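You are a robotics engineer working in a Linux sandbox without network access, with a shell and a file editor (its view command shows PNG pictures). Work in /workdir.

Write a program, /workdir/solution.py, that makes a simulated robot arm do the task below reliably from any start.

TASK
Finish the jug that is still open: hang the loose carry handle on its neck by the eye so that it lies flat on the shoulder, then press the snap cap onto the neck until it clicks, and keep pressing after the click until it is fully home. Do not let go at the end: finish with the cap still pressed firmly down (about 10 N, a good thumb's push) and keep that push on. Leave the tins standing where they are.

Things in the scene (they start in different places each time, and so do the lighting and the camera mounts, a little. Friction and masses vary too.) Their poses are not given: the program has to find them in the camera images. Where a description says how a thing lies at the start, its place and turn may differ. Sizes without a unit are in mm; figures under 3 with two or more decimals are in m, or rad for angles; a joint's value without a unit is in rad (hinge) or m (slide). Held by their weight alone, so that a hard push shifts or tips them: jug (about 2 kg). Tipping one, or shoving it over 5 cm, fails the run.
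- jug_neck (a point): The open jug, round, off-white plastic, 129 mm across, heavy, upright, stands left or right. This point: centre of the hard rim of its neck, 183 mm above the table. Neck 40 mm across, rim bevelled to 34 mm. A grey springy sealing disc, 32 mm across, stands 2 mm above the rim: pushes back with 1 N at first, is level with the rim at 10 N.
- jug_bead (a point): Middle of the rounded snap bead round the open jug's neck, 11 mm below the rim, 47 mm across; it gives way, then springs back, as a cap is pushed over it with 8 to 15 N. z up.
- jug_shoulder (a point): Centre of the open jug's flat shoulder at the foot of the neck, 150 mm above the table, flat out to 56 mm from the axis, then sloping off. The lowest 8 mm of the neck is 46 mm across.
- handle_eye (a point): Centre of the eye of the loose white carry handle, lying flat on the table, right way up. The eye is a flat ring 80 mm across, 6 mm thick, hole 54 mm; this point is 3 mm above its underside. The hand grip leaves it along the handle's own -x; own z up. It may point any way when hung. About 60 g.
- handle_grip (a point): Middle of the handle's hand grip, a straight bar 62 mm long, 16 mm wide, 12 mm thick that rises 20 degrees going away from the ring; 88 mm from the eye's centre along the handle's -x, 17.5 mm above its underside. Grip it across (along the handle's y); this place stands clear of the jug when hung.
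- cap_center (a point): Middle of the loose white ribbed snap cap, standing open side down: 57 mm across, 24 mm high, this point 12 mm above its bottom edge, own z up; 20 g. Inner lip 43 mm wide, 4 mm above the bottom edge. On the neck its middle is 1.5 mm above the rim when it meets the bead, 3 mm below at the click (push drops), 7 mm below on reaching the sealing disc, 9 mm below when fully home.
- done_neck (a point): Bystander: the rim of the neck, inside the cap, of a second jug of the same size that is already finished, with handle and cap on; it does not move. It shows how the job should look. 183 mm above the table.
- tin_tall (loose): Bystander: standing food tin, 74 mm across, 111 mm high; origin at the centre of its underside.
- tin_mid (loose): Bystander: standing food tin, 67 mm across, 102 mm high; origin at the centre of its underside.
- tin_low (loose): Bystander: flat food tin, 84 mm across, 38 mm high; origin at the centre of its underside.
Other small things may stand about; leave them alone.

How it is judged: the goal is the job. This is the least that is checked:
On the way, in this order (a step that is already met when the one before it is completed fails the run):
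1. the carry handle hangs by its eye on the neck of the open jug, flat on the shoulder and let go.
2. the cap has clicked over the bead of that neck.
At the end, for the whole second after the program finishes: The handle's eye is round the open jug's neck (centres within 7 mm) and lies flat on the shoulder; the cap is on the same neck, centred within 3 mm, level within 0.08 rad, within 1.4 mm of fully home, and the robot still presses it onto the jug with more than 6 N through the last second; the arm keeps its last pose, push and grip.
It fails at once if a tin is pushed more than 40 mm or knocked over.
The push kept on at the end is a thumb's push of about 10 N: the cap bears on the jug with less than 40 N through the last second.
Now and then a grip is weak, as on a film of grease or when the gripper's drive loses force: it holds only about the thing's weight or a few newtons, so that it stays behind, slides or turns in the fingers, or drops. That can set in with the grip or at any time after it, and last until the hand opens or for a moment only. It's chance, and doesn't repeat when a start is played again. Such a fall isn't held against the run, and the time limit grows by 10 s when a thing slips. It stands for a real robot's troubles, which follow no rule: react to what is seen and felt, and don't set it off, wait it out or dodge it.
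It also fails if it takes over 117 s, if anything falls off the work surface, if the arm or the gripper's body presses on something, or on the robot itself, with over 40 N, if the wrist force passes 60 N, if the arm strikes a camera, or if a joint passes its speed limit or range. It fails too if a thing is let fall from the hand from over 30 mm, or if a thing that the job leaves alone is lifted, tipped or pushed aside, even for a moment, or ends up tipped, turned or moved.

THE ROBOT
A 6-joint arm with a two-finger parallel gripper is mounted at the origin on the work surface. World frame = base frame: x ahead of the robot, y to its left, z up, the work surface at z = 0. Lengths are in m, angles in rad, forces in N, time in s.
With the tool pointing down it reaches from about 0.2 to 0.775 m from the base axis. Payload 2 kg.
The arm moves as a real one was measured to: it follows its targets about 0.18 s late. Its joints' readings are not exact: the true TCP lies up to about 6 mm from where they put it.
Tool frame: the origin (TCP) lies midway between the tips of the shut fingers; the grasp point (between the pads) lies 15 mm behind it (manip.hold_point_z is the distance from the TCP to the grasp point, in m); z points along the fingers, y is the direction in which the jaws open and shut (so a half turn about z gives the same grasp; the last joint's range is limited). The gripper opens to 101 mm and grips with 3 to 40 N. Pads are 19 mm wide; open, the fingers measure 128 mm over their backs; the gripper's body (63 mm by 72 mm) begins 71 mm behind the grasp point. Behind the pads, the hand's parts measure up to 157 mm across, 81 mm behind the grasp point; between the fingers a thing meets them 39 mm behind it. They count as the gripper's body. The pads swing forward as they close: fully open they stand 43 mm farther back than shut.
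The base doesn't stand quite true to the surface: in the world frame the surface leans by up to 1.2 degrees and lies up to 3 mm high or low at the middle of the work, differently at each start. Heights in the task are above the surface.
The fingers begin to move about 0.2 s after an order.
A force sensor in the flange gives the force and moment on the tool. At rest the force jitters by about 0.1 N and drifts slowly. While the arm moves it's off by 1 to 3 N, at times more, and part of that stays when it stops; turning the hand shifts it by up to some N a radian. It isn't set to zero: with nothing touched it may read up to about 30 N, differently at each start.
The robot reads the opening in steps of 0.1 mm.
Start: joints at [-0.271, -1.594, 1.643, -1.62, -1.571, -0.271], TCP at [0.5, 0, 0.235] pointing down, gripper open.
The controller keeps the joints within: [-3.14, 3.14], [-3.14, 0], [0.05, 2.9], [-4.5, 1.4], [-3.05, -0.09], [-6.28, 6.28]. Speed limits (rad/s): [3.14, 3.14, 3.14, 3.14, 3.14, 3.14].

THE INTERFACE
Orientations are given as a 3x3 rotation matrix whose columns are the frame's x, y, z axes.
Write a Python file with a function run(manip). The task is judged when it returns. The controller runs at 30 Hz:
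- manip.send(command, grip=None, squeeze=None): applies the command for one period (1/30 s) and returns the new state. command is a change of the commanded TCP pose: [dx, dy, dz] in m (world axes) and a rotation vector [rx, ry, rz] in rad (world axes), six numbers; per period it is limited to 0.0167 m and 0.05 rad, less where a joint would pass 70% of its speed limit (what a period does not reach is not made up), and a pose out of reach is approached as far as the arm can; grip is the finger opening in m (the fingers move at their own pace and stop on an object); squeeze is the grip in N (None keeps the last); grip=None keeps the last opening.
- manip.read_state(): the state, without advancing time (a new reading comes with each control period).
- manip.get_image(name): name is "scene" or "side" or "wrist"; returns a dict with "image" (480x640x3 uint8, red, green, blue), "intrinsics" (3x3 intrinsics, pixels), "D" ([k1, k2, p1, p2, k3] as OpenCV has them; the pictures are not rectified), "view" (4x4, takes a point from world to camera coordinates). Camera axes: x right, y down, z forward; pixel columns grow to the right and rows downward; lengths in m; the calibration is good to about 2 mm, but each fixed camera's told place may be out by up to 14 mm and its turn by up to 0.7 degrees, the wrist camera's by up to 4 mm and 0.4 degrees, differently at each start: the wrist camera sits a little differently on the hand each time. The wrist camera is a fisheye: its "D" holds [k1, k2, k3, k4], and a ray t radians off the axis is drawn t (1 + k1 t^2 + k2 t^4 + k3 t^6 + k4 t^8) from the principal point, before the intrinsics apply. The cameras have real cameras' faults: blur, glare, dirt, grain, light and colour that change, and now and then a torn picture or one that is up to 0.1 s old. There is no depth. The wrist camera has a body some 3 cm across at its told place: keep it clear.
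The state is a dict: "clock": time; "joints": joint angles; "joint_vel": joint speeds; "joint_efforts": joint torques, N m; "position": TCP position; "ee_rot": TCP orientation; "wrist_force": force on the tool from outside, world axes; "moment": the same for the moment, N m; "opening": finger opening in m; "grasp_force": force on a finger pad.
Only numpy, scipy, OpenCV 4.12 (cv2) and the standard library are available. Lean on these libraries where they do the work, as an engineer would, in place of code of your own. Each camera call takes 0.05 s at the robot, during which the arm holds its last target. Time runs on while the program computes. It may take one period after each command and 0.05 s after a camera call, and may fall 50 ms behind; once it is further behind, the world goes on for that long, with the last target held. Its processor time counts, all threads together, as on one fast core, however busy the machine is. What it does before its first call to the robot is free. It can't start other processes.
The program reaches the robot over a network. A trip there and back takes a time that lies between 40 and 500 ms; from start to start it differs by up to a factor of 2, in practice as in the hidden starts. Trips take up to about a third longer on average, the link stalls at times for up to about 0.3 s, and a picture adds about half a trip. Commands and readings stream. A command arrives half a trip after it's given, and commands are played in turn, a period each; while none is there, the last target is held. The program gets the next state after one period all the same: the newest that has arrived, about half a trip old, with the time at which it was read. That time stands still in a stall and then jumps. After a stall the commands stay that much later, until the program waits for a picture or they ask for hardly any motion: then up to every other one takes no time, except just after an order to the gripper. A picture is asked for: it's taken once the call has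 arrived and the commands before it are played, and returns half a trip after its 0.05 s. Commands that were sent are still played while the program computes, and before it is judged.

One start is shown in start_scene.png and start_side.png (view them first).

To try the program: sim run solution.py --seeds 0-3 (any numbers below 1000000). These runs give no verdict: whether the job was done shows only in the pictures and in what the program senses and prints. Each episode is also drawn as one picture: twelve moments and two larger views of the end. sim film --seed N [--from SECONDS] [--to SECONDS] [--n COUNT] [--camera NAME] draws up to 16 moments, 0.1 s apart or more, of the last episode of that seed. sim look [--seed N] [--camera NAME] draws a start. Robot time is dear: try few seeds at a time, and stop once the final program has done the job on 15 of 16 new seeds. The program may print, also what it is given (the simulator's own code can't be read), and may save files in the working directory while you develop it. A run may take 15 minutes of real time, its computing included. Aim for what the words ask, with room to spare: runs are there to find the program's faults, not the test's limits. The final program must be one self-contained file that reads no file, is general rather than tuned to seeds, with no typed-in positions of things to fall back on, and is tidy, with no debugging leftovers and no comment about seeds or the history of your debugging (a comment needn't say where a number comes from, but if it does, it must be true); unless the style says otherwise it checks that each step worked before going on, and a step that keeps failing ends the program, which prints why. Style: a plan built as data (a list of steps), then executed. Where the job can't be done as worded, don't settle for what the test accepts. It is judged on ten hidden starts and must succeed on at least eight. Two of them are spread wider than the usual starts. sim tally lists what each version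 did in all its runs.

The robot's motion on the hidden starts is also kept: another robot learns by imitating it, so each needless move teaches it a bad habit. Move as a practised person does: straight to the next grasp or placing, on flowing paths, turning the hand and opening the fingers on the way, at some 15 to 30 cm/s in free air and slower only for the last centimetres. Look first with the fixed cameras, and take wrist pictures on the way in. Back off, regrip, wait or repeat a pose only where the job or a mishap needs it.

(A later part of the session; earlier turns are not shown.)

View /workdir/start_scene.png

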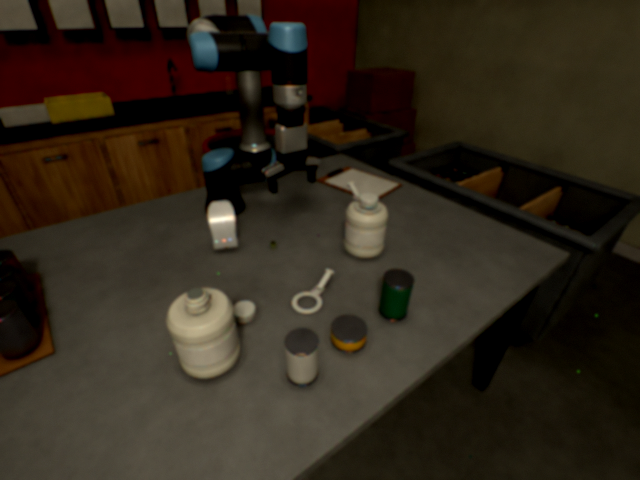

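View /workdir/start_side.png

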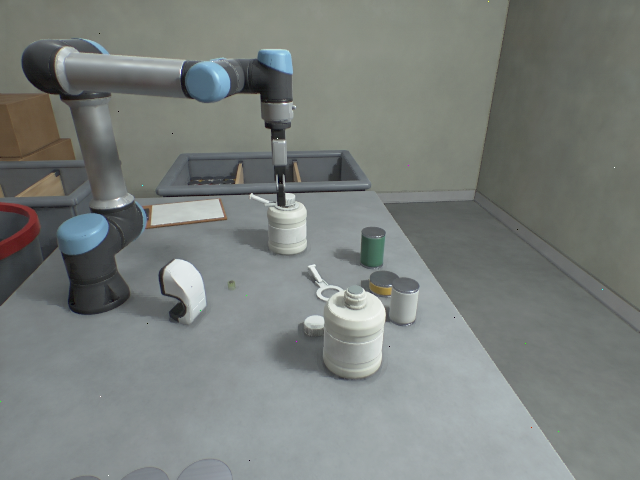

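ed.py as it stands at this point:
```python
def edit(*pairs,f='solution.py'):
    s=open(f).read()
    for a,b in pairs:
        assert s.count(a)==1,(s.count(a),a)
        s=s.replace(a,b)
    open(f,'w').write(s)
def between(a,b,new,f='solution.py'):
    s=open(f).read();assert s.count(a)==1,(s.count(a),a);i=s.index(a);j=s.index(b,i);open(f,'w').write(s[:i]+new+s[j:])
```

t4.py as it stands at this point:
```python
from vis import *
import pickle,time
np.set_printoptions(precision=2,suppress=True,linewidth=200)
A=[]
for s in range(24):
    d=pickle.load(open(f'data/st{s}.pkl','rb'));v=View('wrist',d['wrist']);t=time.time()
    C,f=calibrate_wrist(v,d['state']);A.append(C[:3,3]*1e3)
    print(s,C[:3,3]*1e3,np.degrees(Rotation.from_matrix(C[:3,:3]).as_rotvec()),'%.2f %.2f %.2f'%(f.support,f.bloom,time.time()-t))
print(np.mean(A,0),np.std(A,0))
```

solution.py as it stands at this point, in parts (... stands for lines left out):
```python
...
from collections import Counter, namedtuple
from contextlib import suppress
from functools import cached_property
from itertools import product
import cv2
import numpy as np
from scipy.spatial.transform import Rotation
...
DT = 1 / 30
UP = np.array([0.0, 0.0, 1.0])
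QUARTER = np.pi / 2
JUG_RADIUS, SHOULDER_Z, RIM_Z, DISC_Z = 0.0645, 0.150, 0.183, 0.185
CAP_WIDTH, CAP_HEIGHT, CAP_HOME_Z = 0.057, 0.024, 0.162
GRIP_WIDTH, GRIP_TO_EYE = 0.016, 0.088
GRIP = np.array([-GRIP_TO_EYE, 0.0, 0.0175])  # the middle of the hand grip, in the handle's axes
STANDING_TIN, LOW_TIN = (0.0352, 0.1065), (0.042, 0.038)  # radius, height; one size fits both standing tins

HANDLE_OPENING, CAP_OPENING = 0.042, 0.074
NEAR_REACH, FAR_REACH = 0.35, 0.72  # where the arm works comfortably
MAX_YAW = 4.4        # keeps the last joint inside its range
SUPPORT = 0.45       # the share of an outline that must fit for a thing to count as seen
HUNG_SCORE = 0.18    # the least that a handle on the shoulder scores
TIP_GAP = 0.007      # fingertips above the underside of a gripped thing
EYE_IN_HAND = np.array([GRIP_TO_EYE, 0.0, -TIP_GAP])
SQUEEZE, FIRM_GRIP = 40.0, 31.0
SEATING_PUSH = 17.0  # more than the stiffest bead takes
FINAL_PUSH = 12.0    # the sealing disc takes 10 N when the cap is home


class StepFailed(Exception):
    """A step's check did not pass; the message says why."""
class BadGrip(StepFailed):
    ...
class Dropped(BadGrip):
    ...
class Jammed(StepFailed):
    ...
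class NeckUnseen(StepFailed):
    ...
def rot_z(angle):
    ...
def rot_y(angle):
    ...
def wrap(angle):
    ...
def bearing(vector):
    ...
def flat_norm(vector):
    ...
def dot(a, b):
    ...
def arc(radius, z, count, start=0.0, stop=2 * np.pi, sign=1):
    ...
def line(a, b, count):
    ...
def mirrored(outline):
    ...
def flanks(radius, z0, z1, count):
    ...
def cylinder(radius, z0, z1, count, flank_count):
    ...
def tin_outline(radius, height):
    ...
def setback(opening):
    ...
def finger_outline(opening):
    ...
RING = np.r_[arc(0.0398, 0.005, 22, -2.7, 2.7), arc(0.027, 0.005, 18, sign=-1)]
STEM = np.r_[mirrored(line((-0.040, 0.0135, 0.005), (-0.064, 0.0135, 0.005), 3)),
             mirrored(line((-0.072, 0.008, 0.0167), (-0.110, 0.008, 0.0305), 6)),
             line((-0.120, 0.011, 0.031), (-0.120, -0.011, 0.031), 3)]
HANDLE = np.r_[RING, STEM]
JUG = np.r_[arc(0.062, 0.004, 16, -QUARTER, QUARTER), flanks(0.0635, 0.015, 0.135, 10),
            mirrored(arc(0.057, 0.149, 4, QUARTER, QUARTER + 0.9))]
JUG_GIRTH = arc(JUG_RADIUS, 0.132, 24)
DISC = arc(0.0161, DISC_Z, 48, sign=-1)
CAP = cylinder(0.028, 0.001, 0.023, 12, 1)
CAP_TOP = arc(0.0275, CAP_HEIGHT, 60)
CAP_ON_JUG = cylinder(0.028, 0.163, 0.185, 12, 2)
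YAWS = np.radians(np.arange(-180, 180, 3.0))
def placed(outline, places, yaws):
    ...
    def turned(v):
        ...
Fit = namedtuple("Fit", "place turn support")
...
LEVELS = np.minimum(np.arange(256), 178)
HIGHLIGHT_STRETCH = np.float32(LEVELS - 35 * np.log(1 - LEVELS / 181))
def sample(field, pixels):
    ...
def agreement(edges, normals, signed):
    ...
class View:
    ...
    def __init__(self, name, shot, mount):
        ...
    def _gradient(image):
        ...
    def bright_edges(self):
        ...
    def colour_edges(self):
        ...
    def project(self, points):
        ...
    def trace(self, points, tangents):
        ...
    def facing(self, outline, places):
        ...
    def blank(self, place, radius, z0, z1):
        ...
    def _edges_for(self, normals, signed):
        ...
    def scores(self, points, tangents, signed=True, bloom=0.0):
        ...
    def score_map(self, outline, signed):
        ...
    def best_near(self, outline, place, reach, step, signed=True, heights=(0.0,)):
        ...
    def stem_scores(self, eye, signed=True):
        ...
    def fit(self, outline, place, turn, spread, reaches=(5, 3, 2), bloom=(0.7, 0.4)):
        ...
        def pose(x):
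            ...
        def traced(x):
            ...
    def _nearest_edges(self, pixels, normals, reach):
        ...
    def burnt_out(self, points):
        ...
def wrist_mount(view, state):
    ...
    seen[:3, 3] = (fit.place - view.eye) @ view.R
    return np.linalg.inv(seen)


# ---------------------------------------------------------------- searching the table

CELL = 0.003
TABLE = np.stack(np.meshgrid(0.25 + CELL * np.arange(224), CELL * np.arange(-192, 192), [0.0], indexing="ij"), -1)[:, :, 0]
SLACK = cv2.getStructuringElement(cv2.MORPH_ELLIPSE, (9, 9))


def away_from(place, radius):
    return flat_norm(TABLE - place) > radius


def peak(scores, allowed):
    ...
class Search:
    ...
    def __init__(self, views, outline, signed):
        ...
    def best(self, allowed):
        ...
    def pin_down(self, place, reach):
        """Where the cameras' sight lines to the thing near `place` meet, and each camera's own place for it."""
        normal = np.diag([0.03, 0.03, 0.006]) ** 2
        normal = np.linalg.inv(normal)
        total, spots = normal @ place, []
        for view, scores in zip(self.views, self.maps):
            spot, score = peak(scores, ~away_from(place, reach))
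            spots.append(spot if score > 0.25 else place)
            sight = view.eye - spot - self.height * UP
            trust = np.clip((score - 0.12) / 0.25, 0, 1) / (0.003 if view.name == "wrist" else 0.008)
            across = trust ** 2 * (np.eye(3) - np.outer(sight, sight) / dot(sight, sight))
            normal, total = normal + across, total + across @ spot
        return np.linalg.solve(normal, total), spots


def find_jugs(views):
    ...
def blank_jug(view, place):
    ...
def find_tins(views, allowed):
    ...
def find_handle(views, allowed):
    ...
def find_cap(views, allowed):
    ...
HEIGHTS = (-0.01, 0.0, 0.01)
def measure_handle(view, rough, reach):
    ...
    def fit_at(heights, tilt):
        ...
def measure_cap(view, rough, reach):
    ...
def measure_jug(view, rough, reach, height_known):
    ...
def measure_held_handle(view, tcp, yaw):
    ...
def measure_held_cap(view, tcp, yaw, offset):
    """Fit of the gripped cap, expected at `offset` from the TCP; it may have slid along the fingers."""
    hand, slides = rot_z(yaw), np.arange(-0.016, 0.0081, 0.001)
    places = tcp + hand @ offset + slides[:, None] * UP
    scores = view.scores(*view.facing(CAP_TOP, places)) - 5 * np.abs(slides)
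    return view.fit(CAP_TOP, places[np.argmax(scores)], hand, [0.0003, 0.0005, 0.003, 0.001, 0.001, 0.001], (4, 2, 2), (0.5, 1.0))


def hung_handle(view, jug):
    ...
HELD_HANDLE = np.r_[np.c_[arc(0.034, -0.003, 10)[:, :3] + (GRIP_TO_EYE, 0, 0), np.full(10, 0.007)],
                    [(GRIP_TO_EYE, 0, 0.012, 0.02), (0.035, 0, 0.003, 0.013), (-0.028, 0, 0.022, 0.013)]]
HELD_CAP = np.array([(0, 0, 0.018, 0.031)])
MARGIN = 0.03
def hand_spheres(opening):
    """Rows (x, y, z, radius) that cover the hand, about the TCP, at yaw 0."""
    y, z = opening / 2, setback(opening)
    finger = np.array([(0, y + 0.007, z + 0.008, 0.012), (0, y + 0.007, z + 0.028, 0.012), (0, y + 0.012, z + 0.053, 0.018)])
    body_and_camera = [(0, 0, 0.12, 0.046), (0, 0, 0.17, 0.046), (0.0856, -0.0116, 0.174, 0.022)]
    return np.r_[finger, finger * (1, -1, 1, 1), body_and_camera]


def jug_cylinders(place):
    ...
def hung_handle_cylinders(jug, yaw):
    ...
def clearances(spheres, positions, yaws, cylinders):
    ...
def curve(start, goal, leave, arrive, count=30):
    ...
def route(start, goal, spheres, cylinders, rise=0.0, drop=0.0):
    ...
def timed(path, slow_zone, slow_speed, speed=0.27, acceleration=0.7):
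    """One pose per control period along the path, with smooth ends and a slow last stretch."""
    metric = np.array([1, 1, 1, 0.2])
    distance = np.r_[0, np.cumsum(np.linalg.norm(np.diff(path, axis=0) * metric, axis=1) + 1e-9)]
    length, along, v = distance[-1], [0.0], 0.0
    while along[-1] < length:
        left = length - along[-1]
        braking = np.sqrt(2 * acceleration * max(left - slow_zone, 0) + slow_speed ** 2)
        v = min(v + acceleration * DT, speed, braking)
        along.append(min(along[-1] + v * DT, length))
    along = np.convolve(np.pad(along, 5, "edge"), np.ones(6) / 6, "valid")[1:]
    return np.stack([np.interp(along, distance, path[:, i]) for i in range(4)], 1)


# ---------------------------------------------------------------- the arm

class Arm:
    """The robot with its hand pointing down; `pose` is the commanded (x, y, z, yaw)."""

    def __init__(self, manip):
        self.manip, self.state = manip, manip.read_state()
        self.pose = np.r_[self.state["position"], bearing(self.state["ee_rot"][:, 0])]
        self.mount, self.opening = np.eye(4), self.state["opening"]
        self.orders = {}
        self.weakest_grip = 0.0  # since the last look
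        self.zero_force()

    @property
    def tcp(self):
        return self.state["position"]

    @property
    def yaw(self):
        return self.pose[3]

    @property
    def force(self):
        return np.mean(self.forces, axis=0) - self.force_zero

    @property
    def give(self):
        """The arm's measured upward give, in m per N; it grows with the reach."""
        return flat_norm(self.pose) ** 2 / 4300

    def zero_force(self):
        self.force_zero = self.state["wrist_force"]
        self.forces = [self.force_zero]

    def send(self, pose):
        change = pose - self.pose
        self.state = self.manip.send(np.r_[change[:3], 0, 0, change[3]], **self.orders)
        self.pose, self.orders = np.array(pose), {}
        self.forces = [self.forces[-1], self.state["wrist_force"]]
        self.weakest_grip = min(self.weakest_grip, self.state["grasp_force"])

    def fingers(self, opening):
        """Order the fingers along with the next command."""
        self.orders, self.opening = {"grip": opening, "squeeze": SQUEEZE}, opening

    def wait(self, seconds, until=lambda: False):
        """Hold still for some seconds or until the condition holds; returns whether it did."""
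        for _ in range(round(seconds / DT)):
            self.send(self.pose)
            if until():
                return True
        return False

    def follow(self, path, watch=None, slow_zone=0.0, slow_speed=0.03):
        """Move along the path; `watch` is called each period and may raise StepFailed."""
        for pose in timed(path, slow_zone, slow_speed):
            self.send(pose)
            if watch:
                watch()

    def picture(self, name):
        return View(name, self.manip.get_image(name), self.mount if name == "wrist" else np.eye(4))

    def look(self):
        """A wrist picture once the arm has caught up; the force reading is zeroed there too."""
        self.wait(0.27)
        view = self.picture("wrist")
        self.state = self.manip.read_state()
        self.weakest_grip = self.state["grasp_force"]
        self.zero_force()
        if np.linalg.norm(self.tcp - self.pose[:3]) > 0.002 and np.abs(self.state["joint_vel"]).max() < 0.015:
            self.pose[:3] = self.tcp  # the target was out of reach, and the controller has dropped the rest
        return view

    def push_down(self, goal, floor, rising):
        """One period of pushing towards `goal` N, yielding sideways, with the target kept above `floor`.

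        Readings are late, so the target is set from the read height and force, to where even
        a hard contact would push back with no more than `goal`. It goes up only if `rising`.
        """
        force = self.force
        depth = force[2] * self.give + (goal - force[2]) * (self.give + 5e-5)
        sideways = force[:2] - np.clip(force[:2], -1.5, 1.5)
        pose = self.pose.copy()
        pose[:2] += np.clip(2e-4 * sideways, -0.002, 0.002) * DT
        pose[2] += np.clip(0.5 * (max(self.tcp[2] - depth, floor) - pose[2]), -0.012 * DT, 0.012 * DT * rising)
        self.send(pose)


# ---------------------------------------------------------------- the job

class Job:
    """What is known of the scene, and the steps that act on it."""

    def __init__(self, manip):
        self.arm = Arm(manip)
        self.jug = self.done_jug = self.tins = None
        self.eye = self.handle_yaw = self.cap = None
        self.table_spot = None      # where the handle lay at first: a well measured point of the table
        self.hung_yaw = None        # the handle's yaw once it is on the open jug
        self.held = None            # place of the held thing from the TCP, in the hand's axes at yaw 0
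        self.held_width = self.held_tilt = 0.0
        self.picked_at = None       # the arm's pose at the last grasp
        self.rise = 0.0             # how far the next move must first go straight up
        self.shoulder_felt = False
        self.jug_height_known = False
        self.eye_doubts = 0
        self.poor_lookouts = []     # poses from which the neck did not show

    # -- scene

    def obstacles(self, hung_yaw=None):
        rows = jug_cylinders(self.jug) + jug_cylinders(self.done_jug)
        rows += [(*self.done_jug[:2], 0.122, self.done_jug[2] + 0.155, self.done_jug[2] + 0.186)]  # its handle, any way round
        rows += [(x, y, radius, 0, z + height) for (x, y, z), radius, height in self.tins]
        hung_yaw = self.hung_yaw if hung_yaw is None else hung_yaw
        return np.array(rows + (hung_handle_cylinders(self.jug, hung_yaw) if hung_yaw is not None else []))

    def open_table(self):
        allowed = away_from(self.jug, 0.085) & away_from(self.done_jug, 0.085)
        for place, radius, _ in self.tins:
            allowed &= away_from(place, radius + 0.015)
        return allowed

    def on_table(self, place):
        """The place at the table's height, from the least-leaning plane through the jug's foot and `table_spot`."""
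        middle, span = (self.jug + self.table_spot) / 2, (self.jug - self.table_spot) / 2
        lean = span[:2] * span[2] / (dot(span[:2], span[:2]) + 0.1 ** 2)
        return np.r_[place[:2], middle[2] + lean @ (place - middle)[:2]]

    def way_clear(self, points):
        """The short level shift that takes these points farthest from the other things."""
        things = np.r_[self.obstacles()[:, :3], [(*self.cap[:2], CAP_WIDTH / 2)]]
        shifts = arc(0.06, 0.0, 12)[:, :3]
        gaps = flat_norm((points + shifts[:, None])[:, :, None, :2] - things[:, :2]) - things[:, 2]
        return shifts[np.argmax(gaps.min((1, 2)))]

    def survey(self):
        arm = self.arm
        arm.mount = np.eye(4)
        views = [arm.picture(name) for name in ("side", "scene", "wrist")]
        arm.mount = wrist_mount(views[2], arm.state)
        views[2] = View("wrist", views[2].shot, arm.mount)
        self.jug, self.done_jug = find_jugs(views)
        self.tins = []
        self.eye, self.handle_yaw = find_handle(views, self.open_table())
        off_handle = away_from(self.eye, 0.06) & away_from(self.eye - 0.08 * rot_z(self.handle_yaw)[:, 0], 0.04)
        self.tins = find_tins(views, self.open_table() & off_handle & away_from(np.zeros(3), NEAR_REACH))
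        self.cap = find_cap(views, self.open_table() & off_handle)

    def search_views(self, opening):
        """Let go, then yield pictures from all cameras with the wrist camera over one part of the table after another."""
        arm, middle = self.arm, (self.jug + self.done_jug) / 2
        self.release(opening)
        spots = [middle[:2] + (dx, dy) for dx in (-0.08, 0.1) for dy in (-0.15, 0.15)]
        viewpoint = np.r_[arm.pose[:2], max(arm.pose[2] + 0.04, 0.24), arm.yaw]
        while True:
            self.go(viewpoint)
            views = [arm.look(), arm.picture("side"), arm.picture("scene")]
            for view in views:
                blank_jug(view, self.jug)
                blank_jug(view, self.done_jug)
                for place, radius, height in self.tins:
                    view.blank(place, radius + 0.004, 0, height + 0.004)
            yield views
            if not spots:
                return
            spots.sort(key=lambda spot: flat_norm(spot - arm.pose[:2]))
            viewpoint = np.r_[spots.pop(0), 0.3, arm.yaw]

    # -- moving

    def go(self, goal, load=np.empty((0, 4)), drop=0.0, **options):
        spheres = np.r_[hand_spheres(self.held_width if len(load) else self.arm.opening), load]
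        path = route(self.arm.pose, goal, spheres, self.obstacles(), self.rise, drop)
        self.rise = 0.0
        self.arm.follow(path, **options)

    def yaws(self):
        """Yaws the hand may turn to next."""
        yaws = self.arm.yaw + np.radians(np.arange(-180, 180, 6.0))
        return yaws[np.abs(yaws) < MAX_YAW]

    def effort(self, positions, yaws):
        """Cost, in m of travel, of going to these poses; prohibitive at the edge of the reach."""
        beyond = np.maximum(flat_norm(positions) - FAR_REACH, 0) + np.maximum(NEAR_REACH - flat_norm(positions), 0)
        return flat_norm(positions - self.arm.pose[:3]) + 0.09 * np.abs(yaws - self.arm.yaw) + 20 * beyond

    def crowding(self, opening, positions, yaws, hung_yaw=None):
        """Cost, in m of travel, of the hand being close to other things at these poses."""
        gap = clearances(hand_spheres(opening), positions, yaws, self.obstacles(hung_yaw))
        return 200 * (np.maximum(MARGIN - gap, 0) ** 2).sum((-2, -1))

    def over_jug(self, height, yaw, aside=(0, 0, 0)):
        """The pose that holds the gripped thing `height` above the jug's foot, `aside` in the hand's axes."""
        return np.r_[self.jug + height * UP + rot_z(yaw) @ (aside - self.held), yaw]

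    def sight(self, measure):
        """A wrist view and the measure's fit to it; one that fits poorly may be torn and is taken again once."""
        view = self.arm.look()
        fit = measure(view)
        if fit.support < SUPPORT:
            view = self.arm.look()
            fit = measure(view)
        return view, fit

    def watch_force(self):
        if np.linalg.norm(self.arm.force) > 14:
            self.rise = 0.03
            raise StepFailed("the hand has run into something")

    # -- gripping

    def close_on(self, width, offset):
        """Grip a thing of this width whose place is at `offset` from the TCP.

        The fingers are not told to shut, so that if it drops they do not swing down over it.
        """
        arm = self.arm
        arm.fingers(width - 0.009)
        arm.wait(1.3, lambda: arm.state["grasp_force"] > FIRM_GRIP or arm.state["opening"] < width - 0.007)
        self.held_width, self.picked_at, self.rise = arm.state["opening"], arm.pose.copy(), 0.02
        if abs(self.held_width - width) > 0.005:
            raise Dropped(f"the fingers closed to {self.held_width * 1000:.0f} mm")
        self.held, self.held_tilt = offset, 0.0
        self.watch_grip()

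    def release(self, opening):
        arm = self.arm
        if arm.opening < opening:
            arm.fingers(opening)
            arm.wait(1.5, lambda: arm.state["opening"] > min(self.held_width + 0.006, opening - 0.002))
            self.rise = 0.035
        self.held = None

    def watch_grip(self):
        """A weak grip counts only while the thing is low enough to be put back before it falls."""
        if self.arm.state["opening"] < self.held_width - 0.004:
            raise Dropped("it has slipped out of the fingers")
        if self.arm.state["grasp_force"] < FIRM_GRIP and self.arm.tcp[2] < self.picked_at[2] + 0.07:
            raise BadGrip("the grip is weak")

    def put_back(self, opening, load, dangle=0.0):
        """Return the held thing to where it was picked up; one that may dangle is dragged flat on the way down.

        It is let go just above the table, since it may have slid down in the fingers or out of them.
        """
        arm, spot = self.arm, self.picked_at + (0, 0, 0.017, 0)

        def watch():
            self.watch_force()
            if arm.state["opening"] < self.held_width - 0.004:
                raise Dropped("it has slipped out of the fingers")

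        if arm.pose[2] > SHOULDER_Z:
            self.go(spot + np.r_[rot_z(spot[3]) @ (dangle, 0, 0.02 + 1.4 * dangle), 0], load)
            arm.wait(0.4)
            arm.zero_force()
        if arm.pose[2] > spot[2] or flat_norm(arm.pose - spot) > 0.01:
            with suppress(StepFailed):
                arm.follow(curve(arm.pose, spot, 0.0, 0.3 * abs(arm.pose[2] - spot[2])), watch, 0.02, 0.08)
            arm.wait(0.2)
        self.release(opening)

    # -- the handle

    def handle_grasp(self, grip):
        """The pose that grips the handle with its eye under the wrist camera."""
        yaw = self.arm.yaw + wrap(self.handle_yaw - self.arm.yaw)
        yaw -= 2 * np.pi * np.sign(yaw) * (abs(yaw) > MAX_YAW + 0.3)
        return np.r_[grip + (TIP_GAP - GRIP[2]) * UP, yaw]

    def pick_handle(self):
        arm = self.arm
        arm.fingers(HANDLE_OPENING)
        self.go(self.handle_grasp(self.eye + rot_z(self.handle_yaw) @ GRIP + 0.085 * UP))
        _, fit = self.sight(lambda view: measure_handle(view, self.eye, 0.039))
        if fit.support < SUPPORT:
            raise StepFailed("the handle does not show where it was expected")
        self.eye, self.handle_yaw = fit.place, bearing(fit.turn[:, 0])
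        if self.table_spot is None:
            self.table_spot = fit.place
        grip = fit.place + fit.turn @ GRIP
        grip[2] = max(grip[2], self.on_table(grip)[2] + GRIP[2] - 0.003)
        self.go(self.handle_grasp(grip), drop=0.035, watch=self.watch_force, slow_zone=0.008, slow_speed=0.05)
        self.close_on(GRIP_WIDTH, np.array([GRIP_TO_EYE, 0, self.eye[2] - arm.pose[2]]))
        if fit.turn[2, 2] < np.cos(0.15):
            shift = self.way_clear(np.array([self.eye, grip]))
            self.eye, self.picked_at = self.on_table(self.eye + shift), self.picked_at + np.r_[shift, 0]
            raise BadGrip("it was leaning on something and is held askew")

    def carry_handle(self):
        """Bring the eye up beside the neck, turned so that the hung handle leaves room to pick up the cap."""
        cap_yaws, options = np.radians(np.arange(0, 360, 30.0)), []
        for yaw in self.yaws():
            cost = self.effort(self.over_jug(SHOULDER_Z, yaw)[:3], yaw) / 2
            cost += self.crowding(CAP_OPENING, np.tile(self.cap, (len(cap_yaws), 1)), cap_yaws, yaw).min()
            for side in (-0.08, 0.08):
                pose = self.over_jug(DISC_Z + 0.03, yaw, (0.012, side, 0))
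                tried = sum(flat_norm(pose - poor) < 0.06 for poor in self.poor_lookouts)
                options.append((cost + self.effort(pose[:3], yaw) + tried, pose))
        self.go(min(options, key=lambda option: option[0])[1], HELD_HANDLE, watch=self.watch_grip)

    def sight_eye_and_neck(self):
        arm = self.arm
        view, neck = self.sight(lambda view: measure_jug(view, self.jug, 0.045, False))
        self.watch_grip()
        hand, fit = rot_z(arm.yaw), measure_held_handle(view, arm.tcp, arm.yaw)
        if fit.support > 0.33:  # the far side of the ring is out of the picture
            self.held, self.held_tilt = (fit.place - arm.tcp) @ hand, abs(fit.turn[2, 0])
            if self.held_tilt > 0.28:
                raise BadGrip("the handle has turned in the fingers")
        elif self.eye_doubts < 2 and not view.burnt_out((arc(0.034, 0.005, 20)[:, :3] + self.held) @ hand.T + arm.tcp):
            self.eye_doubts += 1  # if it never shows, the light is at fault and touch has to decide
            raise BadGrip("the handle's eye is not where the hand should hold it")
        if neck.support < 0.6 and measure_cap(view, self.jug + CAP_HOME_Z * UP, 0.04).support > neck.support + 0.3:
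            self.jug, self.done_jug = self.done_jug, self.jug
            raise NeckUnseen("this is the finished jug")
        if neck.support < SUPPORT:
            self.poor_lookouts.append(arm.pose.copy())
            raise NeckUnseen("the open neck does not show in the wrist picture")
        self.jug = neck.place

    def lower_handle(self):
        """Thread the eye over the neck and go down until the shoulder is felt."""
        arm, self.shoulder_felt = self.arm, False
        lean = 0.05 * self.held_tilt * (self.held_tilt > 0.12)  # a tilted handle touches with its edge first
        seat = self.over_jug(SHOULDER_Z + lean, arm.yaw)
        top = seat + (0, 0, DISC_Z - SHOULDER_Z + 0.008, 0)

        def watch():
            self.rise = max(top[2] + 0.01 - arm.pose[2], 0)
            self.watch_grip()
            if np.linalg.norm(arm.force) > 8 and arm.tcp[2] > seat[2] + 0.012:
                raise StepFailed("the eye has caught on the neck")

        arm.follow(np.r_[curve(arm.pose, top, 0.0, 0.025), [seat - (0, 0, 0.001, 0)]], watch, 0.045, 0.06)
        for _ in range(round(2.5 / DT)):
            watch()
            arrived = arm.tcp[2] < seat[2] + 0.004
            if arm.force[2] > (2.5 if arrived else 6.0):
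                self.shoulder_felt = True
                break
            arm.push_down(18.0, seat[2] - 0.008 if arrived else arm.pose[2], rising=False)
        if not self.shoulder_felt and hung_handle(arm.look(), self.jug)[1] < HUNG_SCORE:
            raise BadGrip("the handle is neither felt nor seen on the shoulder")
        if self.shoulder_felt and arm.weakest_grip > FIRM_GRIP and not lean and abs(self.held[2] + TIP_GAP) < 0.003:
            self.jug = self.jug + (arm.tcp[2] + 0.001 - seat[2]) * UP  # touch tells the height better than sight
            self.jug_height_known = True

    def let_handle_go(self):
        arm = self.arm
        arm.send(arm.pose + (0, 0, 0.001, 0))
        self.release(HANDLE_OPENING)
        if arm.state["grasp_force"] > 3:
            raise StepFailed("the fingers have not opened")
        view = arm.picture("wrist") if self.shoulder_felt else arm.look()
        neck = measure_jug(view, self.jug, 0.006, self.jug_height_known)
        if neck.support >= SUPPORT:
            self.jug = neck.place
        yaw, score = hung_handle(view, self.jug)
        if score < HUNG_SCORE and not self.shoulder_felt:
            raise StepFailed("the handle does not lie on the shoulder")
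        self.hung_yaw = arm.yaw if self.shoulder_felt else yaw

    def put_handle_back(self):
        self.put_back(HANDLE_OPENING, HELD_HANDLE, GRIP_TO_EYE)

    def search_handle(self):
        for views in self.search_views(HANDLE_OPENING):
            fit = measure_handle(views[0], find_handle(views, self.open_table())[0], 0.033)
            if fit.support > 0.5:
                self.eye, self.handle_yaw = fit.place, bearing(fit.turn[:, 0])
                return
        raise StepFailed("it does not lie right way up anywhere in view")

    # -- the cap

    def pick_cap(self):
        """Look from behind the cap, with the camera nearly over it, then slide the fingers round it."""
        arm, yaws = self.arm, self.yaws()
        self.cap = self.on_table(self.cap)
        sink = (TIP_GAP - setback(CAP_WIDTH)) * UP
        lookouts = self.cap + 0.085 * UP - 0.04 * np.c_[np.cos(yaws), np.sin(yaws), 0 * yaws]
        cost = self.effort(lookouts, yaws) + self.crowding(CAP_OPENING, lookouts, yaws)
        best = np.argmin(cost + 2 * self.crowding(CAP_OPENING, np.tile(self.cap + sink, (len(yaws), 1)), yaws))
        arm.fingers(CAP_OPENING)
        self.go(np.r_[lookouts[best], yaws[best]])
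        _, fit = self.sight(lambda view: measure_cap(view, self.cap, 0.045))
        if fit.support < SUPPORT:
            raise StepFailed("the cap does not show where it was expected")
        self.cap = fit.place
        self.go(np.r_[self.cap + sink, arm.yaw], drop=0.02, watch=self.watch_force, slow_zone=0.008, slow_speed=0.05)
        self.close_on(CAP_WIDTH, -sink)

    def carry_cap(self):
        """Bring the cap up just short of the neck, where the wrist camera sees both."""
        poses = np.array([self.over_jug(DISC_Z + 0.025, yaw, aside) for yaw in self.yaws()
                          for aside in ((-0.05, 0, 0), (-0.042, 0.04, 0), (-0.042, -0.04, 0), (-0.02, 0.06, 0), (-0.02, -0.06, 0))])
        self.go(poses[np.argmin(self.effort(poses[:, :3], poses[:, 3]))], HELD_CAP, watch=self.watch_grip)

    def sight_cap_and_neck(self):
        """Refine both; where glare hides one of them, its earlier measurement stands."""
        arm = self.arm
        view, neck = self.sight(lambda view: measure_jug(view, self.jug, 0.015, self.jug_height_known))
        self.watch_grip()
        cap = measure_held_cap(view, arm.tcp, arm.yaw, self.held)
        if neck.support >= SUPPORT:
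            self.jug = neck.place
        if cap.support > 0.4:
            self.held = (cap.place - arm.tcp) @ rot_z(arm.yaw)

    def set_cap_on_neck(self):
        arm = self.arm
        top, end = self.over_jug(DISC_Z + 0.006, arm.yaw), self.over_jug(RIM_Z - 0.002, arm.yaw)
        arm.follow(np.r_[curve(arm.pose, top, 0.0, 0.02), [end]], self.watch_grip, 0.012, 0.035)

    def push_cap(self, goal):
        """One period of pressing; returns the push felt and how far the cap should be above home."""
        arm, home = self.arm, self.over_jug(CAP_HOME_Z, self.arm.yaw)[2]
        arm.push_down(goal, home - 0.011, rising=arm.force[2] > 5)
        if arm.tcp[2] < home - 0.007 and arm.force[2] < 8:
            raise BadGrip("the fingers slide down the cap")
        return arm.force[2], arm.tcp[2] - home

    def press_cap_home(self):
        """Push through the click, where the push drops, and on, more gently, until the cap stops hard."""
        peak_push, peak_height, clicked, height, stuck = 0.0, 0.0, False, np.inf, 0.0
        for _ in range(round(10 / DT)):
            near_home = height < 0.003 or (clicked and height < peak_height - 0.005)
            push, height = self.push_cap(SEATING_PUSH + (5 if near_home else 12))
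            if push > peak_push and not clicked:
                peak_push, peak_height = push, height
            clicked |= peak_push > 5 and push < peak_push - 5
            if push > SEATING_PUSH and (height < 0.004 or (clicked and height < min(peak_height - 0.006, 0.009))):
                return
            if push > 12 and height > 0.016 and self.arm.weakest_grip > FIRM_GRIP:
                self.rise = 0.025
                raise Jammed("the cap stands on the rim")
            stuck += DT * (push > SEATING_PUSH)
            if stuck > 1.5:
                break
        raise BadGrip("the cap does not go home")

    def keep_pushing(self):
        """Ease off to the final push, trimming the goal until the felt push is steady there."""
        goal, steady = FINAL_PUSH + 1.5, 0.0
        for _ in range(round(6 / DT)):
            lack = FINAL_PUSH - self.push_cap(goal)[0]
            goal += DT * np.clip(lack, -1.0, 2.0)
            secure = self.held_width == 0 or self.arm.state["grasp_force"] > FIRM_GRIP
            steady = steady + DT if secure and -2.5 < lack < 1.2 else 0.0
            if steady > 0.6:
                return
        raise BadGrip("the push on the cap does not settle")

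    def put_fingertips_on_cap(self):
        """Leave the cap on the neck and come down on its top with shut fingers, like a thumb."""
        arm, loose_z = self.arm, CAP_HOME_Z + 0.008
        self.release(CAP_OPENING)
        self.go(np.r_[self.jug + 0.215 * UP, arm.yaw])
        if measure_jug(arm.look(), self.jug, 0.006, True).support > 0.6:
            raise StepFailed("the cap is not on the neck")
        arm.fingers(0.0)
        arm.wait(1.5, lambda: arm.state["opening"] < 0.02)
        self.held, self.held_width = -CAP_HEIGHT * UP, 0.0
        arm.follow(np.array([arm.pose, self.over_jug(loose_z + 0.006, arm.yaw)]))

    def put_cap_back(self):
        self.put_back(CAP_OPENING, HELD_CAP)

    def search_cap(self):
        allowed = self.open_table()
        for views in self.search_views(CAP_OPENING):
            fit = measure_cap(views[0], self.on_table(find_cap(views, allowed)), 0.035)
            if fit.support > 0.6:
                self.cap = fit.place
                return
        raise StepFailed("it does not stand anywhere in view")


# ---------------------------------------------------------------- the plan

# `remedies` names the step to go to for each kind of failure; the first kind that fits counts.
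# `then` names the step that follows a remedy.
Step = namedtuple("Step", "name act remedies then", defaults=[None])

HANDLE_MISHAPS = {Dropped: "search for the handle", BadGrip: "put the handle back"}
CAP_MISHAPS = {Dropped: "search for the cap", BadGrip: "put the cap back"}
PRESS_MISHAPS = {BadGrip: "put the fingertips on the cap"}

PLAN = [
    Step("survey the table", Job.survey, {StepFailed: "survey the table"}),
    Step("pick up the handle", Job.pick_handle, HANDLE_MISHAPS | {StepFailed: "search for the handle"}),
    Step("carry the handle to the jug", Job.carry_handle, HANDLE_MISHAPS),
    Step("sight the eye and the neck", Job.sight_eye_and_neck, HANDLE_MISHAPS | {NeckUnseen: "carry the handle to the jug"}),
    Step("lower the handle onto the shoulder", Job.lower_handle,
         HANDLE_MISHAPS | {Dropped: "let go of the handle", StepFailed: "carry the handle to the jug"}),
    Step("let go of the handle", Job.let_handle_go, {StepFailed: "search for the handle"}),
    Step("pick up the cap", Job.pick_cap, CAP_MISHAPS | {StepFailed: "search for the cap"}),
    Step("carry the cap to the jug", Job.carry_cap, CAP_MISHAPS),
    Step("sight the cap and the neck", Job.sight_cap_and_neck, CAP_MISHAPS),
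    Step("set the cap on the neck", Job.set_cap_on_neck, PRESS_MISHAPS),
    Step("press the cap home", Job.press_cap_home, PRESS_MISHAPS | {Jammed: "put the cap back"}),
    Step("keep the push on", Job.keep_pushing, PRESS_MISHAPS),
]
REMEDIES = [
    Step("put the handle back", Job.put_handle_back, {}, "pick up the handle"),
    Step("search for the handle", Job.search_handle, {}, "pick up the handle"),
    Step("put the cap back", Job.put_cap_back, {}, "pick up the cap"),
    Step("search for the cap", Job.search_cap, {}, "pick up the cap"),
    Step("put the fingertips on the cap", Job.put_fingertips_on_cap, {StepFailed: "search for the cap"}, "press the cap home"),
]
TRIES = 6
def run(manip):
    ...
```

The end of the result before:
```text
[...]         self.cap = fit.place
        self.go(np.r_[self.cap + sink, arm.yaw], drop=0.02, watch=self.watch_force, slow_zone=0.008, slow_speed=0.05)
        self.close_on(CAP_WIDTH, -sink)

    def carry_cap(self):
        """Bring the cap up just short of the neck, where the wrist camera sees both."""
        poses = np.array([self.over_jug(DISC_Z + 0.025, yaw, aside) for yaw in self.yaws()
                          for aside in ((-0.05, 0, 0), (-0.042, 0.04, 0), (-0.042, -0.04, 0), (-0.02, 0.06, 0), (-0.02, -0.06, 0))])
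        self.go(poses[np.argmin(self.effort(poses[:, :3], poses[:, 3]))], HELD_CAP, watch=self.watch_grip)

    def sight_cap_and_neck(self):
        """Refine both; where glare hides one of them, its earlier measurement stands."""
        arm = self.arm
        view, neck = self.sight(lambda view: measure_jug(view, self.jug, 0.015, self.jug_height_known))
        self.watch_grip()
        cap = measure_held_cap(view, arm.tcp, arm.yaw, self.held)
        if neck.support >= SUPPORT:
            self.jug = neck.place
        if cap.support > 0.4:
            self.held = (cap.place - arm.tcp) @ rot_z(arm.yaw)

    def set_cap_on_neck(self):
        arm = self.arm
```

```bash
cd /workdir; python3 - <<'E'
from ed import *
edit(("""TABLE = np.stack(np.meshgrid(0.25 + CELL * np.arange(224), CELL * np.arange(-192, 192), [0.0], indexing="ij"), -1)[:, :, 0]""",
"""TABLE = np.stack(np.meshgrid(0.25 + CELL * np.arange(224), CELL * np.arange(-192, 192), [0.0], indexing="ij"),
                 -1)[:, :, 0]  # the places that are searched"""),
("""    return view.fit(CAP_TOP, places[np.argmax(scores)], hand, [0.0003, 0.0005, 0.003, 0.001, 0.001, 0.001], (4, 2, 2), (0.5, 1.0))""",
"""    spread = [0.0003, 0.0005, 0.003, 0.001, 0.001, 0.001]
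    return view.fit(CAP_TOP, places[np.argmax(scores)], hand, spread, (4, 2, 2), (0.5, 1.0))"""),
("""    finger = np.array([(0, y + 0.007, z + 0.008, 0.012), (0, y + 0.007, z + 0.028, 0.012), (0, y + 0.012, z + 0.053, 0.018)])""",
"""    finger = np.array([(0, 0.007, 0.008, 0.012), (0, 0.007, 0.028, 0.012), (0, 0.012, 0.053, 0.018)]) + (0, y, z, 0)"""),
("""        poses = np.array([self.over_jug(DISC_Z + 0.025, yaw, aside) for yaw in self.yaws()
                          for aside in ((-0.05, 0, 0), (-0.042, 0.04, 0), (-0.042, -0.04, 0), (-0.02, 0.06, 0), (-0.02, -0.06, 0))])""",
"""        asides = (-0.05, 0, 0), (-0.042, 0.04, 0), (-0.042, -0.04, 0), (-0.02, 0.06, 0), (-0.02, -0.06, 0)
        poses = np.array([self.over_jug(DISC_Z + 0.025, yaw, aside) for yaw in self.yaws() for aside in asides])"""),
("""        rows += [(*self.done_jug[:2], 0.122, self.done_jug[2] + 0.155, self.done_jug[2] + 0.186)]  # its handle, any way round""",
"""        x, y, z = self.done_jug
        rows += [(x, y, 0.122, z + 0.155, z + 0.186)]  # the finished jug's handle, any way round"""),
("""        normal = np.diag([0.03, 0.03, 0.006]) ** 2
        normal = np.linalg.inv(normal)
""","""        normal = np.diag(np.array([0.03, 0.03, 0.006]) ** -2)
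"""),
("""        \"\"\"Hold still for some seconds or until the condition holds; returns whether it did.\"\"\"""","""        \"\"\"Hold still for some seconds, or until the condition holds.\"\"\""""),
("""            if until():
                return True
        return False
""","""            if until():
                return
"""),
("# the least that a handle on the shoulder scores","# the edge score from which a handle counts as seen on the shoulder"),
("SQUEEZE, FIRM_GRIP = 40.0, 31.0","SQUEEZE, FIRM_GRIP = 40.0, 31.0  # the grip ordered, and the least that counts as firm"),
("""The arm's measured upward give,""","""The arm's upward give, roughly as measured,"""),
("""    Step("sight the eye and the neck", Job.sight_eye_and_neck, HANDLE""","""    Step("sight the eye and the neck", Job.sight_eye_and_neck,
         HANDLE"""),
("""Job.put_fingertips_on_cap, {StepFailed: "search for the cap"}, "press""","""Job.put_fingertips_on_cap, {StepFailed: "search for the cap"},
         "press"""),
("""        hand, fit = rot_z(arm.yaw), measure_held_handle(view, arm.tcp, arm.yaw)
""","""        hand, fit = rot_z(arm.yaw), measure_held_handle(view, arm.tcp, arm.yaw)
        ring = arm.tcp + (arc(0.034, 0.005, 20)[:, :3] + self.held) @ hand.T
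"""),
("view.burnt_out((arc(0.034, 0.005, 20)[:, :3] + self.held) @ hand.T + arm.tcp):","view.burnt_out(ring):"),
("    def sight_eye_and_neck(self):\n","    def sight_eye_and_neck(self):\n        \"\"\"Measure both in one picture, so that the camera's errors cancel.\"\"\"\n"),
("    def let_handle_go(self):\n","    def let_handle_go(self):\n        \"\"\"Open the fingers; a handle that was not felt on the shoulder has to be seen there.\"\"\"\n"),
("    def set_cap_on_neck(self):\n","    def set_cap_on_neck(self):\n        \"\"\"Bring the cap over the neck and down until its bottom edge is round the rim.\"\"\"\n"),
("    def survey(self):\n","    def survey(self):\n        \"\"\"Find everything in one picture from each camera, and calibrate the wrist camera.\"\"\"\n"),
("    def pick_handle(self):\n","    def pick_handle(self):\n        \"\"\"Look from above the hand grip, then go down and grip it across.\"\"\"\n"),
("    def handle_grasp(self, grip):\n        \"\"\"The pose that grips the handle with","    def handle_grasp(self, grip):\n        \"\"\"The pose that grips the handle at the point `grip`, with"),
)
E
awk 'length>122{print FILENAME":"NR": "length}' solution.py; sed -n '/def set_cap_on_neck/,$p' solution.py
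cat > t13.py <<'E'
from solution import *
import pickle
class M:
    def __init__(s,d): s.d=d
    def read_state(s): return s.d['state']
    def get_image(s,n): return s.d[n]
o=[]
for s in range(24):
    j=Job(M(pickle.load(open(f'data/st{s}.pkl','rb'))));j.survey()
    p=j.handle_grasp(j.eye+rot_z(j.handle_yaw)@GRIP);g=clearances(hand_spheres(.042),p[None,:3],p[None,3],j.obstacles())[0].min(0)
    o.append((s,round(np.delete(g,4).min()*1e3),round(g[4]*1e3)))
print(o)
E
python3 t13.py
```

```text
    def set_cap_on_neck(self):
        """Bring the cap over the neck and down until its bottom edge is round the rim."""
        arm = self.arm
        top, end = self.over_jug(DISC_Z + 0.006, arm.yaw), self.over_jug(RIM_Z - 0.002, arm.yaw)
        arm.follow(np.r_[curve(arm.pose, top, 0.0, 0.02), [end]], self.watch_grip, 0.012, 0.035)

    def push_cap(self, goal):
        """One period of pressing; returns the push felt and how far the cap should be above home."""
        arm, home = self.arm, self.over_jug(CAP_HOME_Z, self.arm.yaw)[2]
        arm.push_down(goal, home - 0.011, rising=arm.force[2] > 5)
        if arm.tcp[2] < home - 0.007 and arm.force[2] < 8:
            raise BadGrip("the fingers slide down the cap")
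        return arm.force[2], arm.tcp[2] - home

    def press_cap_home(self):
        """Push through the click, where the push drops, and on, more gently, until the cap stops hard."""
        peak_push, peak_height, clicked, height, stuck = 0.0, 0.0, False, np.inf, 0.0
        for _ in range(round(10 / DT)):
            near_home = height < 0.003 or (clicked and height < peak_height - 0.005)
            push, height = self.push_cap(SEATING_PUSH + (5 if near_home else 12))
            if push > peak_push and not clicked:
                peak_push, peak_height = push, height
            clicked |= peak_push > 5 and push < peak_push - 5
            if push > SEATING_PUSH and (height < 0.004 or (clicked and height < min(peak_height - 0.006, 0.009))):
                return
            if push > 12 and height > 0.016 and self.arm.weakest_grip > FIRM_GRIP:
                self.rise = 0.025
                raise Jammed("the cap stands on the rim")
            stuck += DT * (push > SEATING_PUSH)
            if stuck > 1.5:
                break
        raise BadGrip("the cap does not go home")

    def keep_pushing(self):
        """Ease off to the final push, trimming the goal until the felt push is steady there."""
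        goal, steady = FINAL_PUSH + 1.5, 0.0
        for _ in range(round(6 / DT)):
            lack = FINAL_PUSH - self.push_cap(goal)[0]
            goal += DT * np.clip(lack, -1.0, 2.0)
            secure = self.held_width == 0 or self.arm.state["grasp_force"] > FIRM_GRIP
            steady = steady + DT if secure and -2.5 < lack < 1.2 else 0.0
            if steady > 0.6:
                return
        raise BadGrip("the push on the cap does not settle")

    def put_fingertips_on_cap(self):
        """Leave the cap on the neck and come down on its top with shut fingers, like a thumb."""
        arm, loose_z = self.arm, CAP_HOME_Z + 0.008
        self.release(CAP_OPENING)
        self.go(np.r_[self.jug + 0.215 * UP, arm.yaw])
        if measure_jug(arm.look(), self.jug, 0.006, True).support > 0.6:
            raise StepFailed("the cap is not on the neck")
        arm.fingers(0.0)
        arm.wait(1.5, lambda: arm.state["opening"] < 0.02)
        self.held, self.held_width = -CAP_HEIGHT * UP, 0.0
        arm.follow(np.array([arm.pose, self.over_jug(loose_z + 0.006, arm.yaw)]))

    def put_cap_back(self):
        self.put_back(CAP_OPENING, HELD_CAP)

    def search_cap(self):
        allowed = self.open_table()
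        for views in self.search_views(CAP_OPENING):
            fit = measure_cap(views[0], self.on_table(find_cap(views, allowed)), 0.035)
            if fit.support > 0.6:
                self.cap = fit.place
                return
        raise StepFailed("it does not stand anywhere in view")


# ---------------------------------------------------------------- the plan

# `remedies` names the step to go to for each kind of failure; the first kind that fits counts.
# `then` names the step that follows a remedy.
Step = namedtuple("Step", "name act remedies then", defaults=[None])

HANDLE_MISHAPS = {Dropped: "search for the handle", BadGrip: "put the handle back"}
CAP_MISHAPS = {Dropped: "search for the cap", BadGrip: "put the cap back"}
PRESS_MISHAPS = {BadGrip: "put the fingertips on the cap"}

PLAN = [
    Step("survey the table", Job.survey, {StepFailed: "survey the table"}),
    Step("pick up the handle", Job.pick_handle, HANDLE_MISHAPS | {StepFailed: "search for the handle"}),
    Step("carry the handle to the jug", Job.carry_handle, HANDLE_MISHAPS),
    Step("sight the eye and the neck", Job.sight_eye_and_neck,
         HANDLE_MISHAPS | {NeckUnseen: "carry the handle to the jug"}),
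    Step("lower the handle onto the shoulder", Job.lower_handle,
         HANDLE_MISHAPS | {Dropped: "let go of the handle", StepFailed: "carry the handle to the jug"}),
    Step("let go of the handle", Job.let_handle_go, {StepFailed: "search for the handle"}),
    Step("pick up the cap", Job.pick_cap, CAP_MISHAPS | {StepFailed: "search for the cap"}),
    Step("carry the cap to the jug", Job.carry_cap, CAP_MISHAPS),
    Step("sight the cap and the neck", Job.sight_cap_and_neck, CAP_MISHAPS),
    Step("set the cap on the neck", Job.set_cap_on_neck, PRESS_MISHAPS),
    Step("press the cap home", Job.press_cap_home, PRESS_MISHAPS | {Jammed: "put the cap back"}),
    Step("keep the push on", Job.keep_pushing, PRESS_MISHAPS),
]
REMEDIES = [
    Step("put the handle back", Job.put_handle_back, {}, "pick up the handle"),
    Step("search for the handle", Job.search_handle, {}, "pick up the handle"),
    Step("put the cap back", Job.put_cap_back, {}, "pick up the cap"),
    Step("search for the cap", Job.search_cap, {}, "pick up the cap"),
    Step("put the fingertips on the cap", Job.put_fingertips_on_cap, {StepFailed: "search for the cap"},
         "press the cap home"),
]
TRIES = 6


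def run(manip):
    steps = {step.name: step for step in PLAN + REMEDIES}
    following = {step.name: after.name for step, after in zip(PLAN, PLAN[1:])}
    job, failures, name = Job(manip), Counter(), PLAN[0].name
    while name:
        step = steps[name]
        try:
            step.act(job)
            name = step.then or following.get(name)
        except StepFailed as failure:
            failures[name] += 1
            remedy = next((to for kind, to in step.remedies.items() if isinstance(failure, kind)), None)
            if remedy is None or failures[name] >= TRIES:
                print(f"Stopped: could not {name}: {failure}.")
                return
            print(f"Could not {name}: {failure}. Next: {remedy}.")
            name = remedy
    print(f"Done: the cap is home and held down with {job.arm.force[2]:.0f} N.")
[(0, 82, 230), (1, 62, 414), (2, 128, 75), (3, 106, 46), (4, 73, 82), (5, -5, 49), (6, 176, 196), (7, 133, 281), (8, 151, 271), (9, 77, 294), (10, 160, 99), (11, 150, 91), (12, 50, 246), (13, 146, 105), (14, 71, 13), (15, 133, 80), (16, 22, -3), (17, 101, 272), (18, 67, 189), (19, 87, 26), (20, 102, 150), (21, 229, 171), (22, 15, 314), (23, 98, 36)]
```

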